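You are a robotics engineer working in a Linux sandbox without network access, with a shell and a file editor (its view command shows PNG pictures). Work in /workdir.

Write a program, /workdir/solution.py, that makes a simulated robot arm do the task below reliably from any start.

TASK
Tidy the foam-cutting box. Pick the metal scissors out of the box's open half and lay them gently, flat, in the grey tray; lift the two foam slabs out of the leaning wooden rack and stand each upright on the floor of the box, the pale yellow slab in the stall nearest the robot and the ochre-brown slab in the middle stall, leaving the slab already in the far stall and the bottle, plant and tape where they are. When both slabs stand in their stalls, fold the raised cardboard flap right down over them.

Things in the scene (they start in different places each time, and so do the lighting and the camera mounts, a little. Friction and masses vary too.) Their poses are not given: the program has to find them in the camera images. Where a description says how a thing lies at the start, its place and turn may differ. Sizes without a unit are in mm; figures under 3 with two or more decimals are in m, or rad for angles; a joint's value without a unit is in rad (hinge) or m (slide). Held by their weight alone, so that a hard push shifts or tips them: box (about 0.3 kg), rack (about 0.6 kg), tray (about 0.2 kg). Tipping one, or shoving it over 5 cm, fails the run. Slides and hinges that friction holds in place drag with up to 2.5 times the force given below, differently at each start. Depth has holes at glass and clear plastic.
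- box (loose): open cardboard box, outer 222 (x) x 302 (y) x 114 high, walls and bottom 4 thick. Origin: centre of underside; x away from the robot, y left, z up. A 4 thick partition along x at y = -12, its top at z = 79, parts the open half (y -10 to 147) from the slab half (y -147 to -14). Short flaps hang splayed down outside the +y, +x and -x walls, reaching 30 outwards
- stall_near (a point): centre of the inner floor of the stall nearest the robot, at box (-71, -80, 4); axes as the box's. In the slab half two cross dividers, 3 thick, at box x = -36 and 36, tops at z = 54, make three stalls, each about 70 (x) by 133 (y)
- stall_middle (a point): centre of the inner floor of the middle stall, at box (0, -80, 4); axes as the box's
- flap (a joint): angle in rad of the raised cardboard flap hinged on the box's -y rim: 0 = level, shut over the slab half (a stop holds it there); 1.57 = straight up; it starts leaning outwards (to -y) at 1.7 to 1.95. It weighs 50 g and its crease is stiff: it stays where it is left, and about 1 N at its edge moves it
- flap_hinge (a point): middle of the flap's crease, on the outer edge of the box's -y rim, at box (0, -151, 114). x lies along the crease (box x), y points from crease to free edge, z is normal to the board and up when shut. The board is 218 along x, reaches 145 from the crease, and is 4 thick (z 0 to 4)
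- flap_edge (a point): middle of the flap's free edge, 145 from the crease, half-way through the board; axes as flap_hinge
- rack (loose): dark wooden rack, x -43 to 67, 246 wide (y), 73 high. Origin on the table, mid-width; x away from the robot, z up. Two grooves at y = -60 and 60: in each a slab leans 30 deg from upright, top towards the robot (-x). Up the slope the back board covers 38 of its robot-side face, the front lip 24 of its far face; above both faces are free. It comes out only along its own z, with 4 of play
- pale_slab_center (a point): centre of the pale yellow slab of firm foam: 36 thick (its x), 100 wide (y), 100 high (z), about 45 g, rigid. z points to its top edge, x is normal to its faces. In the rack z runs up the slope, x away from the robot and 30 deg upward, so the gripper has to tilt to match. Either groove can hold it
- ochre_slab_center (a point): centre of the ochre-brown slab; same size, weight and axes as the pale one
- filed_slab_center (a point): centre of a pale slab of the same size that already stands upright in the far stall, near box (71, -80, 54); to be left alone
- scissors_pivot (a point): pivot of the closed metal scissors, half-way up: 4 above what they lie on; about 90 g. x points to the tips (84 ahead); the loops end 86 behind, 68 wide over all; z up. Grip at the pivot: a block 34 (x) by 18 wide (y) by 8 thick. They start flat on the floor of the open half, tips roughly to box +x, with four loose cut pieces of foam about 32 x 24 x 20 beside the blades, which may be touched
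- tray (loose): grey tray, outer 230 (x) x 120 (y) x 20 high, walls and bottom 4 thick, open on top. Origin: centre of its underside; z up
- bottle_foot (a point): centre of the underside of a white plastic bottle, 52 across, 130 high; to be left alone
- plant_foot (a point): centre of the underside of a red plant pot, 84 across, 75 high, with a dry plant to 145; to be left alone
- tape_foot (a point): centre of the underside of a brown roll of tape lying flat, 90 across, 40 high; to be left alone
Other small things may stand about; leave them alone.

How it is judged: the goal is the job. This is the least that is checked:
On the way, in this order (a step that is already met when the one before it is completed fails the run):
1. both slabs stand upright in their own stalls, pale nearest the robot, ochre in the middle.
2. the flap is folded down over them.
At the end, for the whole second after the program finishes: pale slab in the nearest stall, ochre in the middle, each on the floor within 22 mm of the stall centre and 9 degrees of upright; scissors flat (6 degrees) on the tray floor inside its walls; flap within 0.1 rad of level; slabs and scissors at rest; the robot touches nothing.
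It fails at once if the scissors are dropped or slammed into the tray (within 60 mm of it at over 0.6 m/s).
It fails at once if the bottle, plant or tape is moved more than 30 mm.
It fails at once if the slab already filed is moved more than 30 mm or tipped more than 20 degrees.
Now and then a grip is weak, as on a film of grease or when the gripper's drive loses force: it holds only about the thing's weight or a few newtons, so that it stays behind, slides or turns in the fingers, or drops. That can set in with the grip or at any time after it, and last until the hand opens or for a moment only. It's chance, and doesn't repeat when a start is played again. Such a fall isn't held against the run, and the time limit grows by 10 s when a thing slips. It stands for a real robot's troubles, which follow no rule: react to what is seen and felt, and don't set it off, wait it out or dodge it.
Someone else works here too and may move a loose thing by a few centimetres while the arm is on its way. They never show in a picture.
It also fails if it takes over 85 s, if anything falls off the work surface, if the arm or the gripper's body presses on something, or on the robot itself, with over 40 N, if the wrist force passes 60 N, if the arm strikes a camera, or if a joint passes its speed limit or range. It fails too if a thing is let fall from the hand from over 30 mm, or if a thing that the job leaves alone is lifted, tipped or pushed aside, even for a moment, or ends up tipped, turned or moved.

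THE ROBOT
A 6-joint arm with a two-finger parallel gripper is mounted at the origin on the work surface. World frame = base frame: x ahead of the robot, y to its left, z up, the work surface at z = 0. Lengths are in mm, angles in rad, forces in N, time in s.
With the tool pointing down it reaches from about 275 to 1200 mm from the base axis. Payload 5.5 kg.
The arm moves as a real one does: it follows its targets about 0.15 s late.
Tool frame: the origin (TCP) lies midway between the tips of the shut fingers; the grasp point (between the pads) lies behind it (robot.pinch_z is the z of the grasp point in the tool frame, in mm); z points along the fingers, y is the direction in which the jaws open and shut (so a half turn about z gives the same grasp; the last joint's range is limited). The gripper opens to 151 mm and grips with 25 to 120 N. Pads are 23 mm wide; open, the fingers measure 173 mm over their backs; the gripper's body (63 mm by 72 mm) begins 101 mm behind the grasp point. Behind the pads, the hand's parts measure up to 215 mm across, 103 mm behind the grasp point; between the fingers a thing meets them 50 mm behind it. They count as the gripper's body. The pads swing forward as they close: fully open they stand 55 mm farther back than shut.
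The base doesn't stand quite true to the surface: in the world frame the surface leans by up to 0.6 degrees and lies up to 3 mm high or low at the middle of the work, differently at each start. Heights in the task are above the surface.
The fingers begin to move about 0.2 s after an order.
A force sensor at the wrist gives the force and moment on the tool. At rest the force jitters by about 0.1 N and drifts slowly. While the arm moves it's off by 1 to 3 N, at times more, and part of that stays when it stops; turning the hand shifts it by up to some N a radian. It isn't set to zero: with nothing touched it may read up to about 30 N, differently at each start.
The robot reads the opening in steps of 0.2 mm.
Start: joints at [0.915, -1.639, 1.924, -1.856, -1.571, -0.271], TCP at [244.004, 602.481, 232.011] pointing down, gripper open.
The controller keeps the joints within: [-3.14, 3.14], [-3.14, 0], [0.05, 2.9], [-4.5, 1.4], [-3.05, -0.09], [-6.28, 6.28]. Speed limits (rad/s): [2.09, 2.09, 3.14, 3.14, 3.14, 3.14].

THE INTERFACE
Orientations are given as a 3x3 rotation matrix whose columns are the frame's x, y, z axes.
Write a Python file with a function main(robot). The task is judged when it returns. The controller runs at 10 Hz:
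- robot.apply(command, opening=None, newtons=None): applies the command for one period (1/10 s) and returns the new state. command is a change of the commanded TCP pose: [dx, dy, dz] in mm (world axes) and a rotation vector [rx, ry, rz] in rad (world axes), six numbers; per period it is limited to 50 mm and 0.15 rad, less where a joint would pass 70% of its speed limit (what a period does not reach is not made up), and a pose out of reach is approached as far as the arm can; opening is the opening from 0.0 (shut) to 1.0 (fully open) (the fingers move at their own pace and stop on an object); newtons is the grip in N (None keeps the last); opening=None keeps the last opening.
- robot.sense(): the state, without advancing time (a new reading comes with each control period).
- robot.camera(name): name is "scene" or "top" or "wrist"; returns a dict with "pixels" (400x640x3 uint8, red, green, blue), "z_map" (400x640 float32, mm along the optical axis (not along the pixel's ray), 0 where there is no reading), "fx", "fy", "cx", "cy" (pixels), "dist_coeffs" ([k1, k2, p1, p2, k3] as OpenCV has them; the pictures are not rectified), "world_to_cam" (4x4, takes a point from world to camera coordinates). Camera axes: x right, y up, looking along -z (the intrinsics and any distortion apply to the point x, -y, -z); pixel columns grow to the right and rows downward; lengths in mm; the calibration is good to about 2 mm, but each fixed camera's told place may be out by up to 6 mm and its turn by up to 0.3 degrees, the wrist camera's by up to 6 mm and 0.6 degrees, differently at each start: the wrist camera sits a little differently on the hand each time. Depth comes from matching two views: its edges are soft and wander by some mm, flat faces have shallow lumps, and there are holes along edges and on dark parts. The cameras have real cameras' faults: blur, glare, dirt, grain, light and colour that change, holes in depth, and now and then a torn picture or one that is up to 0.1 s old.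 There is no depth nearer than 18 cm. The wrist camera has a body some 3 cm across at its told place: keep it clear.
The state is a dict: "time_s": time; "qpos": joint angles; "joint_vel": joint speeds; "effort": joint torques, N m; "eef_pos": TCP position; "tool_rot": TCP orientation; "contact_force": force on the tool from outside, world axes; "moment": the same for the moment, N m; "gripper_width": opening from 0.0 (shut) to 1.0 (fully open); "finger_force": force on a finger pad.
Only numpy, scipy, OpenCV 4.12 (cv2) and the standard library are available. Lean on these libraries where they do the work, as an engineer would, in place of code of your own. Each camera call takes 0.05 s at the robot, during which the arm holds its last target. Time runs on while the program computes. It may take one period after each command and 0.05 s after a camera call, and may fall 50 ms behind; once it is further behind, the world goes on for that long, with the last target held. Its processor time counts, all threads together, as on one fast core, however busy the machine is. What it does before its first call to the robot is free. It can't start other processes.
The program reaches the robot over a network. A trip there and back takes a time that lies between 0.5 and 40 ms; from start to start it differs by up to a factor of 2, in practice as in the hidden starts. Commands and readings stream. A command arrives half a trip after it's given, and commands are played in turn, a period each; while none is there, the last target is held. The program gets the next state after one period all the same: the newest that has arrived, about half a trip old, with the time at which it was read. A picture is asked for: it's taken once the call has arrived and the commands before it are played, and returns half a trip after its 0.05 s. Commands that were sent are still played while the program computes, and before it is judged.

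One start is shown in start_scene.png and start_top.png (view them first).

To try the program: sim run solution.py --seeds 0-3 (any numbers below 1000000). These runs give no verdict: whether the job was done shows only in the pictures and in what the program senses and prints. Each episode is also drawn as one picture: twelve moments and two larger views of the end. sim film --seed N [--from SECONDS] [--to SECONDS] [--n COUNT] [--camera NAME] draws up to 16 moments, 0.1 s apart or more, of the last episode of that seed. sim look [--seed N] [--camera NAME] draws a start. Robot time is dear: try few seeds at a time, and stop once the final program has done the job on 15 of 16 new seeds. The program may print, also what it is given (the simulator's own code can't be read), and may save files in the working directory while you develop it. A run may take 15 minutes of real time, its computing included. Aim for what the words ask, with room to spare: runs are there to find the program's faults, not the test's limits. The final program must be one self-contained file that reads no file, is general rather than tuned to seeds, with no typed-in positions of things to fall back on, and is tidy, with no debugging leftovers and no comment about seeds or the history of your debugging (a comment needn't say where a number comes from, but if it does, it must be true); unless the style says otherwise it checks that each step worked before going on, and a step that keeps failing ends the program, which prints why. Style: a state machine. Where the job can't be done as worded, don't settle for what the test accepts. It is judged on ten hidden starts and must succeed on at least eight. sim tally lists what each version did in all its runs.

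View /workdir/start_scene.png

View /workdir/start_top.png

```bash
cd /workdir; ls -la; sim --help; sim run --help; sim film --help; sim look --help; nproc; python3 -V; python3 -c "import matplotlib"
```

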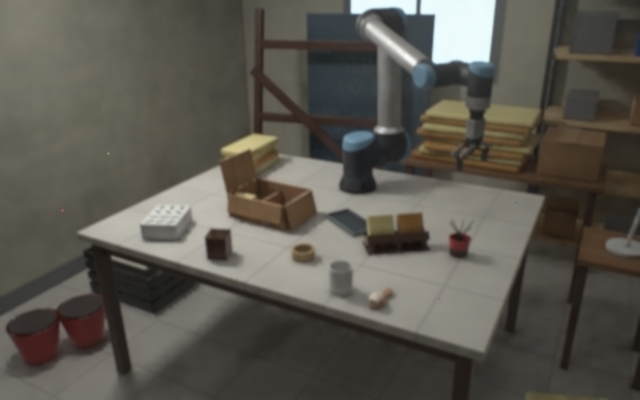

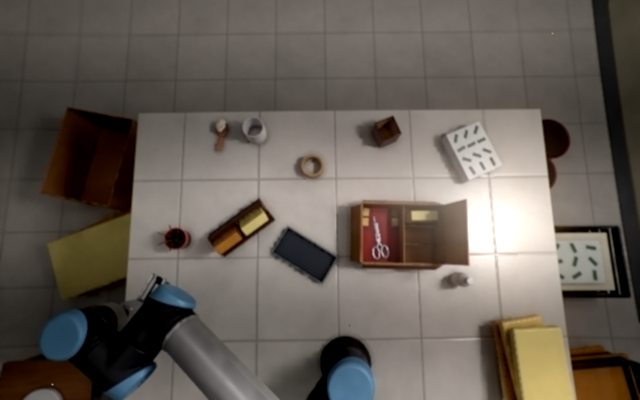

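```text
total 504
drwxr-xr-x  3 agent agent   4096 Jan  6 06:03 .
drwxr-xr-x 23 root  root    4096 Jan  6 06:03 ..
drwxr-xr-x  2 agent agent   4096 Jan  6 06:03 pics
-rw-r--r--  1 agent agent 231047 Jan  1  1970 start_scene.png
-rw-r--r--  1 agent agent 266923 Jan  1  1970 start_top.png
usage: sim [-h] {run,look,film,tally} ...

positional arguments:
  {run,look,film,tally}

options:
  -h, --help            show this help message and exit
usage: sim run [-h] [--seeds SEEDS] [--film] program

positional arguments:
  program

options:
  -h, --help     show this help message and exit
  --seeds SEEDS
  --film
usage: sim film [-h] [--seed SEED] [--from START] [--to STOP] [--n N]
                [--camera CAMERA]

options:
  -h, --help       show this help message and exit
  --seed SEED
  --from START
  --to STOP
  --n N
  --camera CAMERA
usage: sim look [-h] [--seed SEED] [--camera CAMERA]

options:
  -h, --help       show this help message and exit
  --seed SEED
  --camera CAMERA
4
Python 3.13.15
Traceback (most recent call last):
  File "<string>", line 1, in <module>
    import matplotlib
ModuleNotFoundError: No module named 'matplotlib'
```

```bash
cd /workdir; for s in 1 2 3 4 5 6; do sim look --seed $s --camera top; done; sim look --seed 1 --camera wrist; ls pics; sim tally; python3 -c "import cv2,scipy,numpy;print(cv2.__version__,scipy.__version__,numpy.__version__)"
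```

```text
picture: /workdir/pics/look_1.png
picture: /workdir/pics/look_2.png
picture: /workdir/pics/look_3.png
picture: /workdir/pics/look_4.png
picture: /workdir/pics/look_5.png
picture: /workdir/pics/look_6.png
picture: /workdir/pics/look_7.png
look_1.png
look_2.png
look_3.png
look_4.png
look_5.png
look_6.png
look_7.png
no runs yet
4.12.0 1.16.1 2.3.5
```

```bash
cd /workdir; python3 -c "
import cv2,numpy as np
im=[cv2.imread(f'pics/look_{i}.png') for i in range(1,7)]
print(im[0].shape)
cv2.imwrite('m.png',np.vstack([np.hstack(im[i:i+2]) for i in (0,2,4)]))"
```

View /workdir/m.png

View /workdir/pics/look_7.png

```text
(400, 640, 3)
```

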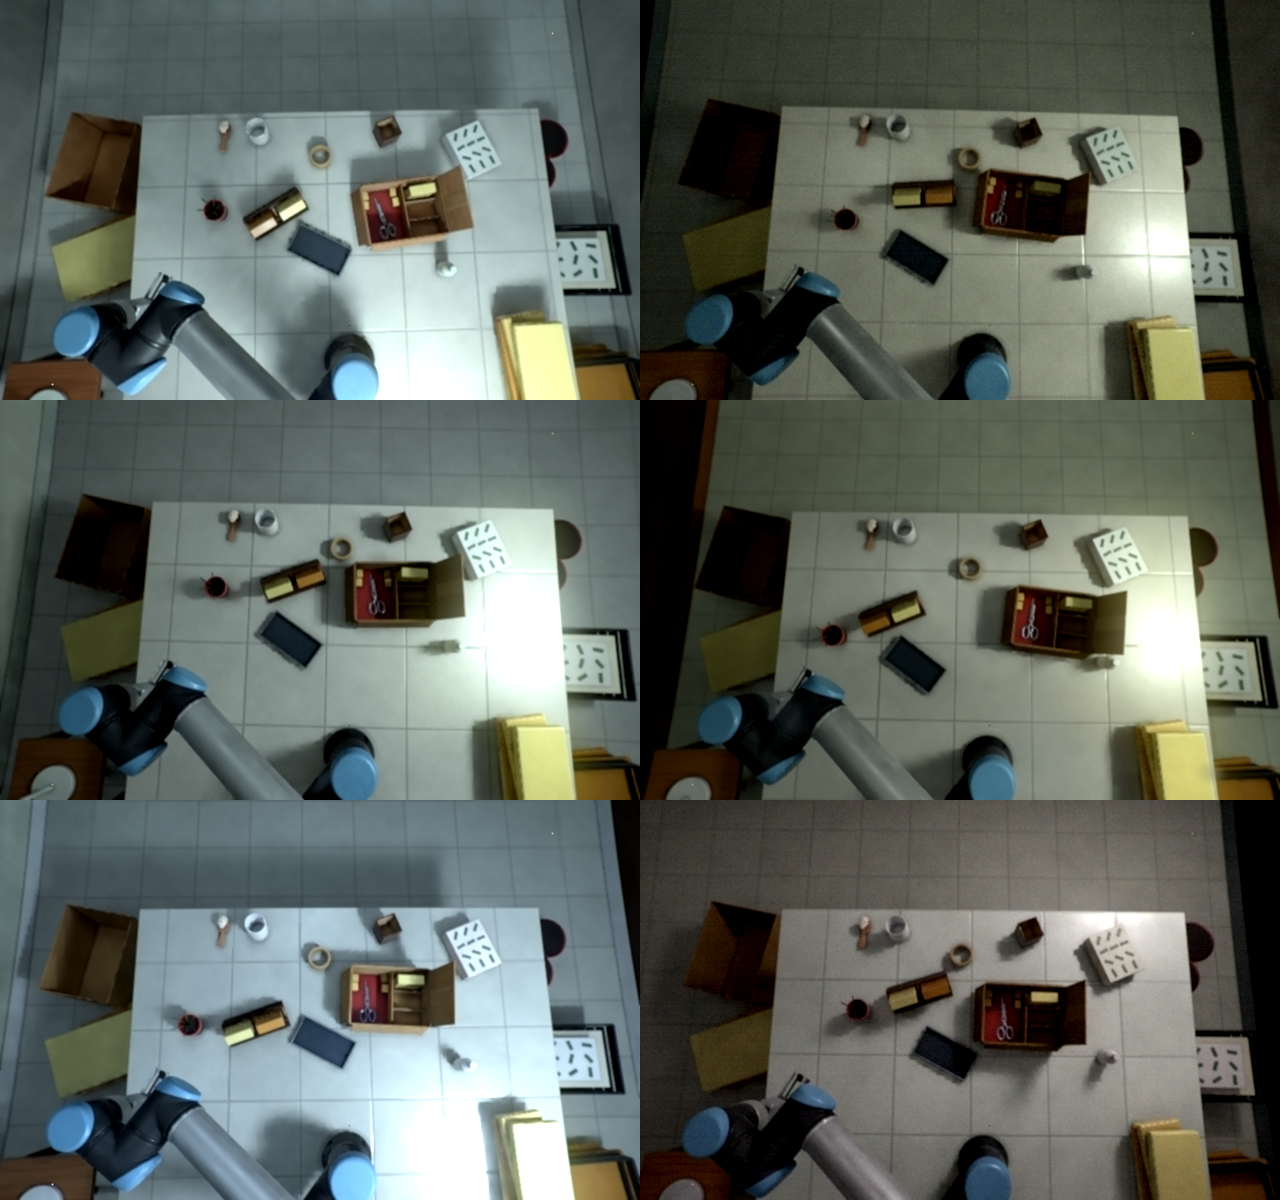

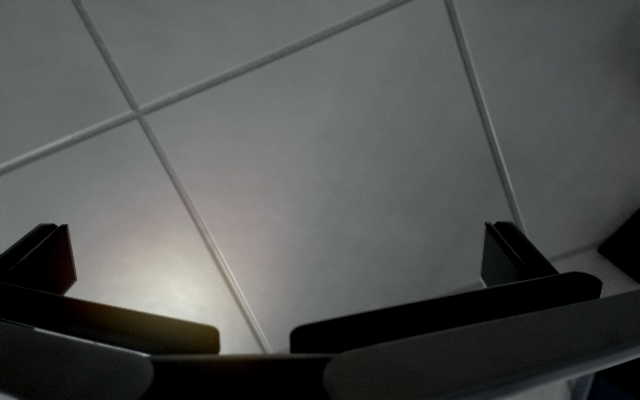

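```bash
cd /workdir; mkdir -p d; cat > p0.py <<'E'
import numpy as np,pickle,time
def main(robot):
    np.set_printoptions(precision=3,suppress=True)
    print([a for a in dir(robot) if not a.startswith('_')], robot.pinch_z)
    s=robot.sense(); print(s)
    D={c:robot.camera(c) for c in('top','scene','wrist')}
    for c in D: print(c,{k:v for k,v in D[c].items() if k not in('pixels','z_map')})
    T=np.eye(4);T[:3,:3]=s['tool_rot'];T[:3,3]=s['eef_pos']
    print(np.linalg.inv(T)@np.linalg.inv(D['wrist']['world_to_cam']))
    D['s']=s
    D['w']=[]
    for o in (0.,0.25,0.4,0.6):
        for i in range(16):
            s=robot.apply([0]*6,o,40); print(o,round(s['time_s'],2),round(s['gripper_width']*151,1),s['finger_force'])
        D['w'].append(robot.camera('wrist'))
    for i in range(16):
        s=robot.apply([20,-20,0,0,0,0] if i<8 else [0]*6);print(s['time_s'],s['eef_pos'],s['contact_force'],s['qpos'])
    pickle.dump(D,open('d/p0_%d.pkl'%time.time(),'wb'))
E
sim run p0.py --seeds 1; ls d pics
```

```text
seed 1: ran (9.72 s)
  peaks (forces smoothed over 0.04 s; joint_speed as a share of its limit): {'wrist_N': 2.93, 'joint_speed': 0.23}
  printed:
    ['Unreachable', 'apply', 'camera', 'pinch_z', 'sense'] -18.0
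    {'time_s': 0.0, 'qpos': array([ 0.915, -1.639,  1.924, -1.856, -1.571, -0.271]), 'joint_vel': array([-0.001,  0.001, -0.003, -0.   ,  0.004,  0.003]), 'effort': array([ -0.443, -40.194, -47.267,  -4.531,  -0.005,   0.008]), 'eef_pos': array([244.003, 602.484, 232.006]), 'tool_rot': array([[ 0.375,  0.927,  0.   ],
           [ 0.927, -0.375,  0.   ],
           [ 0.   ,  0.   , -1.   ]]), 'contact_force': array([ 0.522, -4.183, -1.786]), 'moment': array([-0.038,  0.021, -0.048]), 'finger_force': 0.0, 'gripper_width': 0.9995490716180372}
    top {'fx': 354.7666666666667, 'fy': 354.7666666666667, 'cx': 319.5, 'cy': 199.5, 'dist_coeffs': array([-0.05,  0.06,  0.  ,  0.  ,  0.  ]), 'world_to_cam': array([[   -0.02 ,    -1.   ,    -0.004,   121.118],
           [    0.987,    -0.02 ,     0.161,  -601.303],
           [   -0.161,    -0.001,     0.987, -1339.078],
           [    0.   ,     0.   ,     0.   ,     1.   ]])}
    scene {'fx': 534.53, 'fy': 534.53, 'cx': 319.5, 'cy': 199.5, 'dist_coeffs': array([0., 0., 0., 0., 0.]), 'world_to_cam': array([[   -0.462,     0.887,     0.012,   160.126],
           [   -0.334,    -0.186,     0.924,    78.717],
           [    0.821,     0.423,     0.382, -2688.287],
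           [    0.   ,     0.   ,     0.   ,     1.   ]])}
    wrist {'fx': 492.0, 'fy': 492.0, 'cx': 319.6, 'cy': 169.0, 'dist_coeffs': array([ 0.16, -0.22,  0.  ,  0.  ,  0.  ]), 'world_to_cam': array([[   0.927,   -0.374,    0.001,  -13.354],
           [   0.355,    0.88 ,   -0.315, -554.295],
           [   0.117,    0.292,    0.949, -663.385],
           [   0.   ,    0.   ,    0.   ,    1.   ]])}
    [[   0.001    0.949    0.315   84.868]
     [   1.      -0.001   -0.001   11.991]
     [  -0.001    0.315   -0.949 -223.296]
     [   0.       0.       0.       1.   ]]
    0.0 0.28 150.9 0.0
    0.0 0.38 150.9 0.0
    0.0 0.47 141.9 0.0
    0.0 0.57 128.4 0.0
    0.0 0.68 111.3 0.0
    0.0 0.78 91.4 0.0
    0.0 0.88 74.0 0.0
    0.0 0.97 57.9 0.0
    0.0 1.07 42.0 0.0
    0.0 1.18 25.9 0.0
    0.0 1.27 9.7 0.0
    0.0 1.38 0.0 0.0
    0.0 1.48 0.0 0.0
    0.0 1.57 0.0 0.0
    0.0 1.68 0.0 0.0
    0.0 1.77 0.0 0.0
    0.25 1.93 -0.0 0.0
    0.25 2.03 0.0 0.0
    0.25 2.13 13.1 0.0
    0.25 2.23 29.0 0.0
    0.25 2.33 37.7 0.0
    0.25 2.43 37.7 0.0
    0.25 2.53 37.7 0.0
    0.25 2.63 37.7 0.0
    0.25 2.73 37.7 0.0
    0.25 2.83 37.7 0.0
    0.25 2.93 37.7 0.0
    0.25 3.03 37.7 0.0
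    0.25 3.13 37.7 0.0
    0.25 3.23 37.7 0.0
    0.25 3.33 37.7 0.0
    0.25 3.43 37.7 0.0
    0.4 3.59 37.7 0.0
    0.4 3.69 37.7 0.0
    0.4 3.79 50.8 0.0
    0.4 3.89 60.3 0.0
    0.4 3.99 60.3 0.0
    0.4 4.09 60.3 0.0
    0.4 4.19 60.3 0.0
    0.4 4.29 60.3 0.0
    0.4 4.39 60.3 0.0
    0.4 4.49 60.3 0.0
    0.4 4.59 60.3 0.0
    0.4 4.69 60.3 0.0
    0.4 4.79 60.3 0.0
    0.4 4.89 60.3 0.0
    0.4 4.99 60.3 0.0
    0.4 5.09 60.3 0.0
    0.6 5.25 60.3 0.0
    0.6 5.35 60.3 0.0
    0.6 5.45 73.3 0.0
    0.6 5.55 89.2 0.0
    0.6 5.65 90.7 0.0
    0.6 5.75 90.7 0.0
    0.6 5.85 90.7 0.0
    0.6 5.95 90.7 0.0
    0.6 6.05 90.7 0.0
    0.6 6.15 90.7 0.0
    0.6 6.25 90.7 0.0
    0.6 6.35 90.7 0.0
    0.6 6.45 90.7 0.0
    0.6 6.55 90.7 0.0
    0.6 6.65 90.7 0.0
    0.6 6.75 90.7 0.0
    6.9083 [245.772 600.751 232.019] [-2.551 -1.503 -2.277] [ 0.911 -1.64   1.926 -1.856 -1.571 -0.275]
    7.0083 [257.831 588.94  232.041] [-1.431 -2.899 -2.228] [ 0.884 -1.651  1.936 -1.855 -1.571 -0.303]
    7.1083 [275.731 571.258 232.041] [-0.318 -1.946 -1.336] [ 0.843 -1.666  1.949 -1.854 -1.571 -0.343]
    7.2083 [295.279 551.905 232.077] [-0.356 -3.666 -2.612] [ 0.798 -1.681  1.962 -1.852 -1.571 -0.388]
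    7.3083 [315.183 532.075 232.081] [-0.379 -4.788 -1.528] [ 0.751 -1.694  1.974 -1.85  -1.571 -0.435]
    7.4083 [335.156 512.122 232.079] [-0.167 -4.846 -1.359] [ 0.703 -1.706  1.983 -1.849 -1.571 -0.483]
    7.5083 [355.127 492.145 232.064] [ 0.393 -5.083 -1.052] [ 0.655 -1.715  1.991 -1.847 -1.571 -0.531]
    7.6083 [375.117 472.178 232.056] [ 0.102 -3.977 -2.846] [ 0.607 -1.722  1.997 -1.846 -1.571 -0.579]
    7.7083 [393.325 453.84  232.018] [ 3.3   -6.581 -1.572] [ 0.563 -1.726  2.001 -1.845 -1.571 -0.623]
    7.8083 [401.232 445.555 231.988] [ 1.251 -4.626 -1.171] [ 0.543 -1.728  2.002 -1.845 -1.571 -0.642]
    7.9083 [403.347 443.252 232.011] [ 0.736 -4.356 -1.711] [ 0.538 -1.728  2.003 -1.845 -1.571 -0.648]
    8.0083 [403.854 442.647 231.999] [ 0.832 -4.104 -1.554] [ 0.537 -1.729  2.003 -1.845 -1.571 -0.649]
    8.1083 [403.978 442.526 232.026] [ 0.793 -4.097 -1.557] [ 0.536 -1.729  2.003 -1.845 -1.571 -0.65 ]
    8.2083 [403.989 442.497 232.001] [ 0.744 -3.983 -1.592] [ 0.536 -1.729  2.003 -1.845 -1.571 -0.65 ]
    8.3083 [404.01  442.48  232.022] [ 0.778 -3.975 -1.478] [ 0.536 -1.729  2.003 -1.845 -1.571 -0.65 ]
    8.4083 [404.006 442.491 232.016] [ 0.743 -3.955 -1.524] [ 0.536 -1.729  2.003 -1.845 -1.571 -0.65 ]
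seed 1 drawn, picture: /workdir/pics/film_1_1.png
1 run
d:
p0_1799215609.pkl

pics:
film_1_1.png
look_1.png
look_2.png
look_3.png
look_4.png
look_5.png
look_6.png
look_7.png
```

```bash
cd /workdir; cat > u.py <<'E'
import numpy as np,cv2,pickle,glob
np.set_printoptions(precision=3,suppress=True,linewidth=160)
def cloud(c):
    K=np.array([[c['fx'],0,c['cx']],[0,c['fy'],c['cy']],[0,0,1]])
    u,v=np.meshgrid(np.arange(640.),np.arange(400.))
    n=cv2.undistortPoints(np.stack([u,v],-1).reshape(-1,1,2),K,np.array(c['dist_coeffs'])).reshape(400,640,2)
    z=c['z_map']
    P=np.stack([n[...,0]*z,-n[...,1]*z,-z],-1)
    T=np.linalg.inv(c['world_to_cam'])
    return P@T[:3,:3].T+T[:3,3], z>0
def hcol(h,ok,lo=-10,hi=150):
    a=cv2.applyColorMap(np.clip((h-lo)/(hi-lo)*255,0,255).astype(np.uint8),cv2.COLORMAP_TURBO);a[~ok]=0;return a
E
python3 -c "
from u import *
D=pickle.load(open(glob.glob('d/p0*')[0],'rb'))
c=D['top'];P,ok=cloud(c)
a=np.vstack([c['pixels'][100:300,170:510,::-1],hcol(P[...,2],ok)[100:300,170:510]])
cv2.imwrite('m.png',cv2.resize(a,None,fx=3,fy=3,interpolation=cv2.INTER_NEAREST))
w=[np.clip(x['pixels'][...,::-1]*2.,0,255).astype(np.uint8) for x in D['w']]
P,ok=cloud(D['scene']);
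Pw,okw=cloud(D['w'][0])
cv2.imwrite('m2.png',np.vstack([np.hstack(w[:2]),np.hstack(w[2:]),np.hstack([hcol(P[...,2],ok),hcol(Pw[...,2],okw,-10,20)])]))
def fk(q):
    d=[180.7,0,0,174.15,119.85,116.55];a=[0,-612.7,-571.55,0,0,0];al=[np.pi/2,0,0,np.pi/2,-np.pi/2,0]
    T=np.diag([-1.,-1,1,1])
    for i in range(6):
        c,s,ca,sa=np.cos(q[i]),np.sin(q[i]),np.cos(al[i]),np.sin(al[i])
        T=T@np.array([[c,-s*ca,s*sa,a[i]*c],[s,c*ca,-c*sa,a[i]*s],[0,sa,ca,d[i]],[0,0,0,1]])
    return T
print(fk(D['s']['qpos']))
for k in ('top','scene'): print(np.linalg.inv(D[k]['world_to_cam']))
"
```

View /workdir/m.png

View /workdir/m2.png

```text
[[  0.927  -0.375   0.    244.126]
 [ -0.375  -0.927   0.    602.89 ]
 [  0.     -0.     -1.    514.464]
 [  0.      0.      0.      1.   ]]
[[  -0.02     0.987   -0.161  380.053]
 [  -1.      -0.02    -0.001  108.166]
 [  -0.004    0.161    0.987 1418.882]
 [   0.       0.       0.       1.   ]]
[[  -0.462   -0.334    0.821 2308.622]
 [   0.887   -0.186    0.423 1010.919]
 [   0.012    0.924    0.382  952.381]
 [   0.       0.       0.       1.   ]]
```

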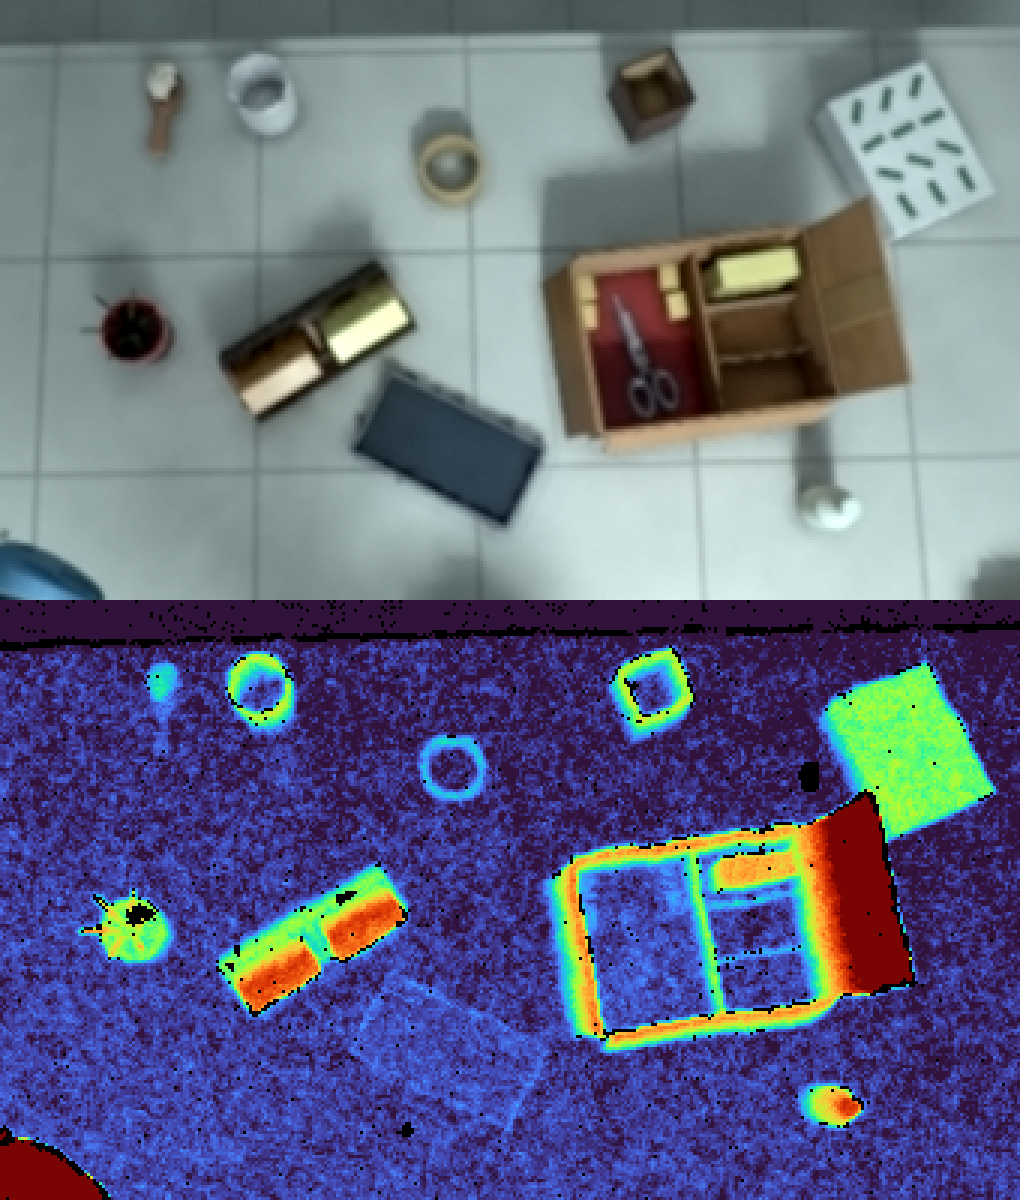

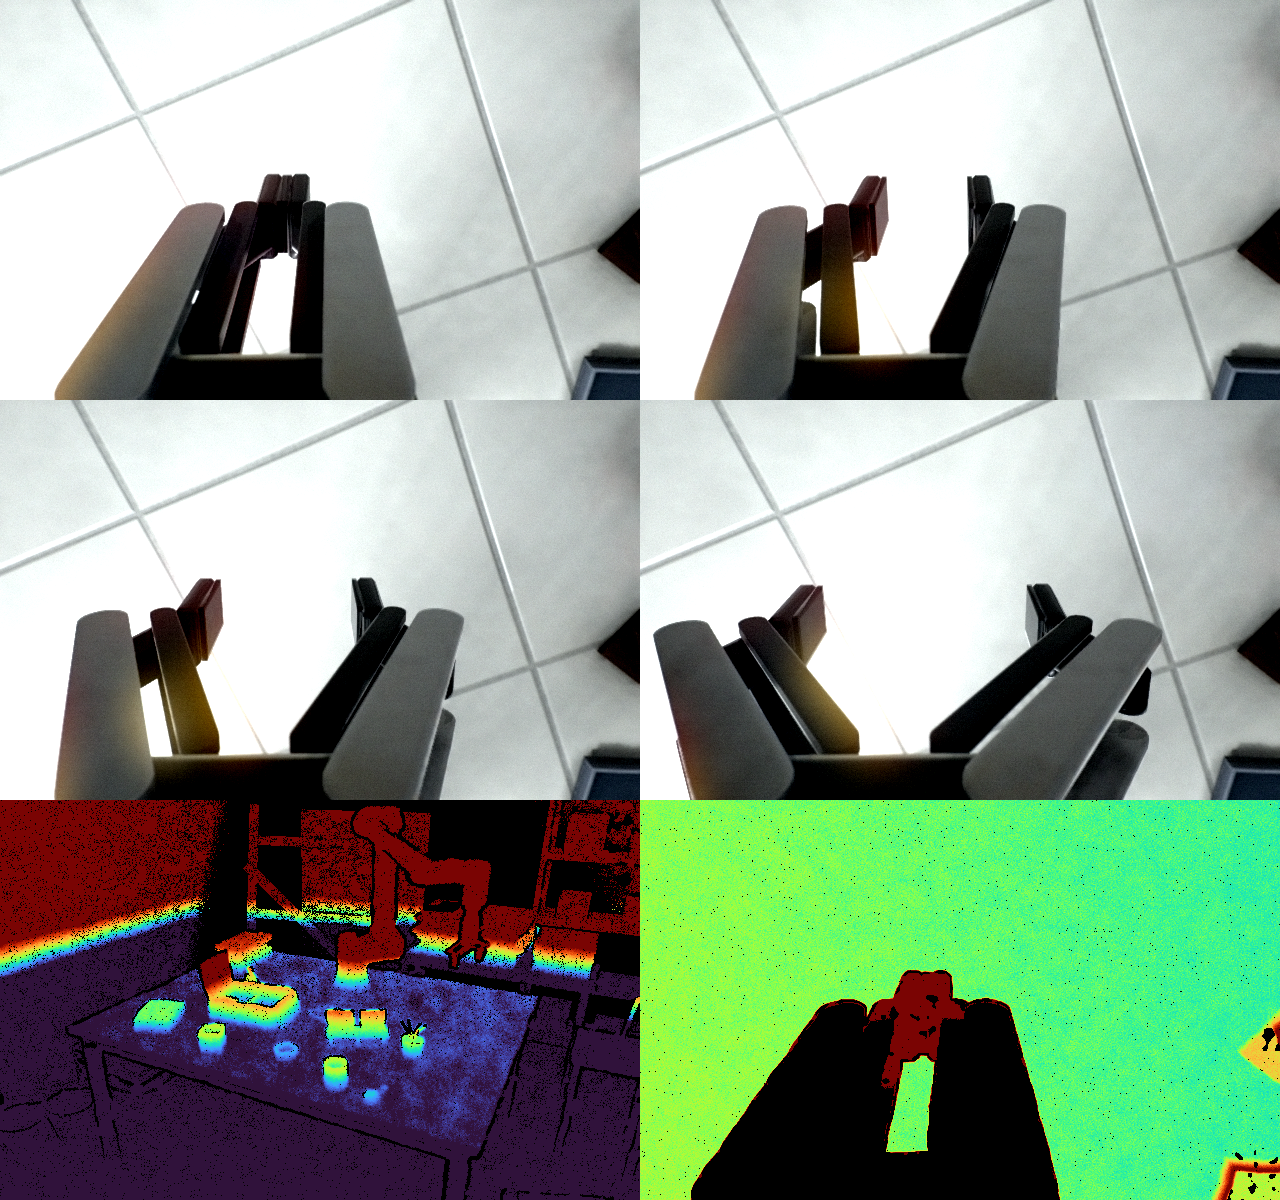

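```bash
cd /workdir; cat > p1.py <<'E'
import numpy as np,pickle,time
def main(robot):
    D=[robot.camera('top') for i in range(3)]+[robot.camera('scene')]
    n='d/top_%d.pkl'%(time.time()*1000);print(n)
    pickle.dump(D,open(n,'wb'))
E
time sim run p1.py --seeds 0-15 | grep -E "seed .*ran|d/top"
```

```text
seed 0: ran (1.53 s)
    d/top_1799215755734.pkl
seed 1: ran (1.53 s)
    d/top_1799215747637.pkl
seed 2: ran (1.53 s)
    d/top_1799215748243.pkl
seed 3: ran (1.52 s)
    d/top_1799215748512.pkl
seed 4: ran (1.53 s)
    d/top_1799215770332.pkl
seed 5: ran (1.54 s)
    d/top_1799215769811.pkl
seed 6: ran (1.55 s)
    d/top_1799215769771.pkl
seed 7: ran (1.53 s)
    d/top_1799215784221.pkl
seed 8: ran (1.54 s)
    d/top_1799215799814.pkl
seed 9: ran (1.54 s)
    d/top_1799215799783.pkl
seed 10: ran (1.53 s)
    d/top_1799215800582.pkl
seed 11: ran (1.52 s)
    d/top_1799215813490.pkl
seed 12: ran (1.55 s)
    d/top_1799215827402.pkl
seed 13: ran (1.54 s)
    d/top_1799215827831.pkl
seed 14: ran (1.52 s)
    d/top_1799215830279.pkl
seed 15: ran (1.52 s)
    d/top_1799215841264.pkl

real	1m55.921s
user	0m0.132s
sys	0m0.057s
```

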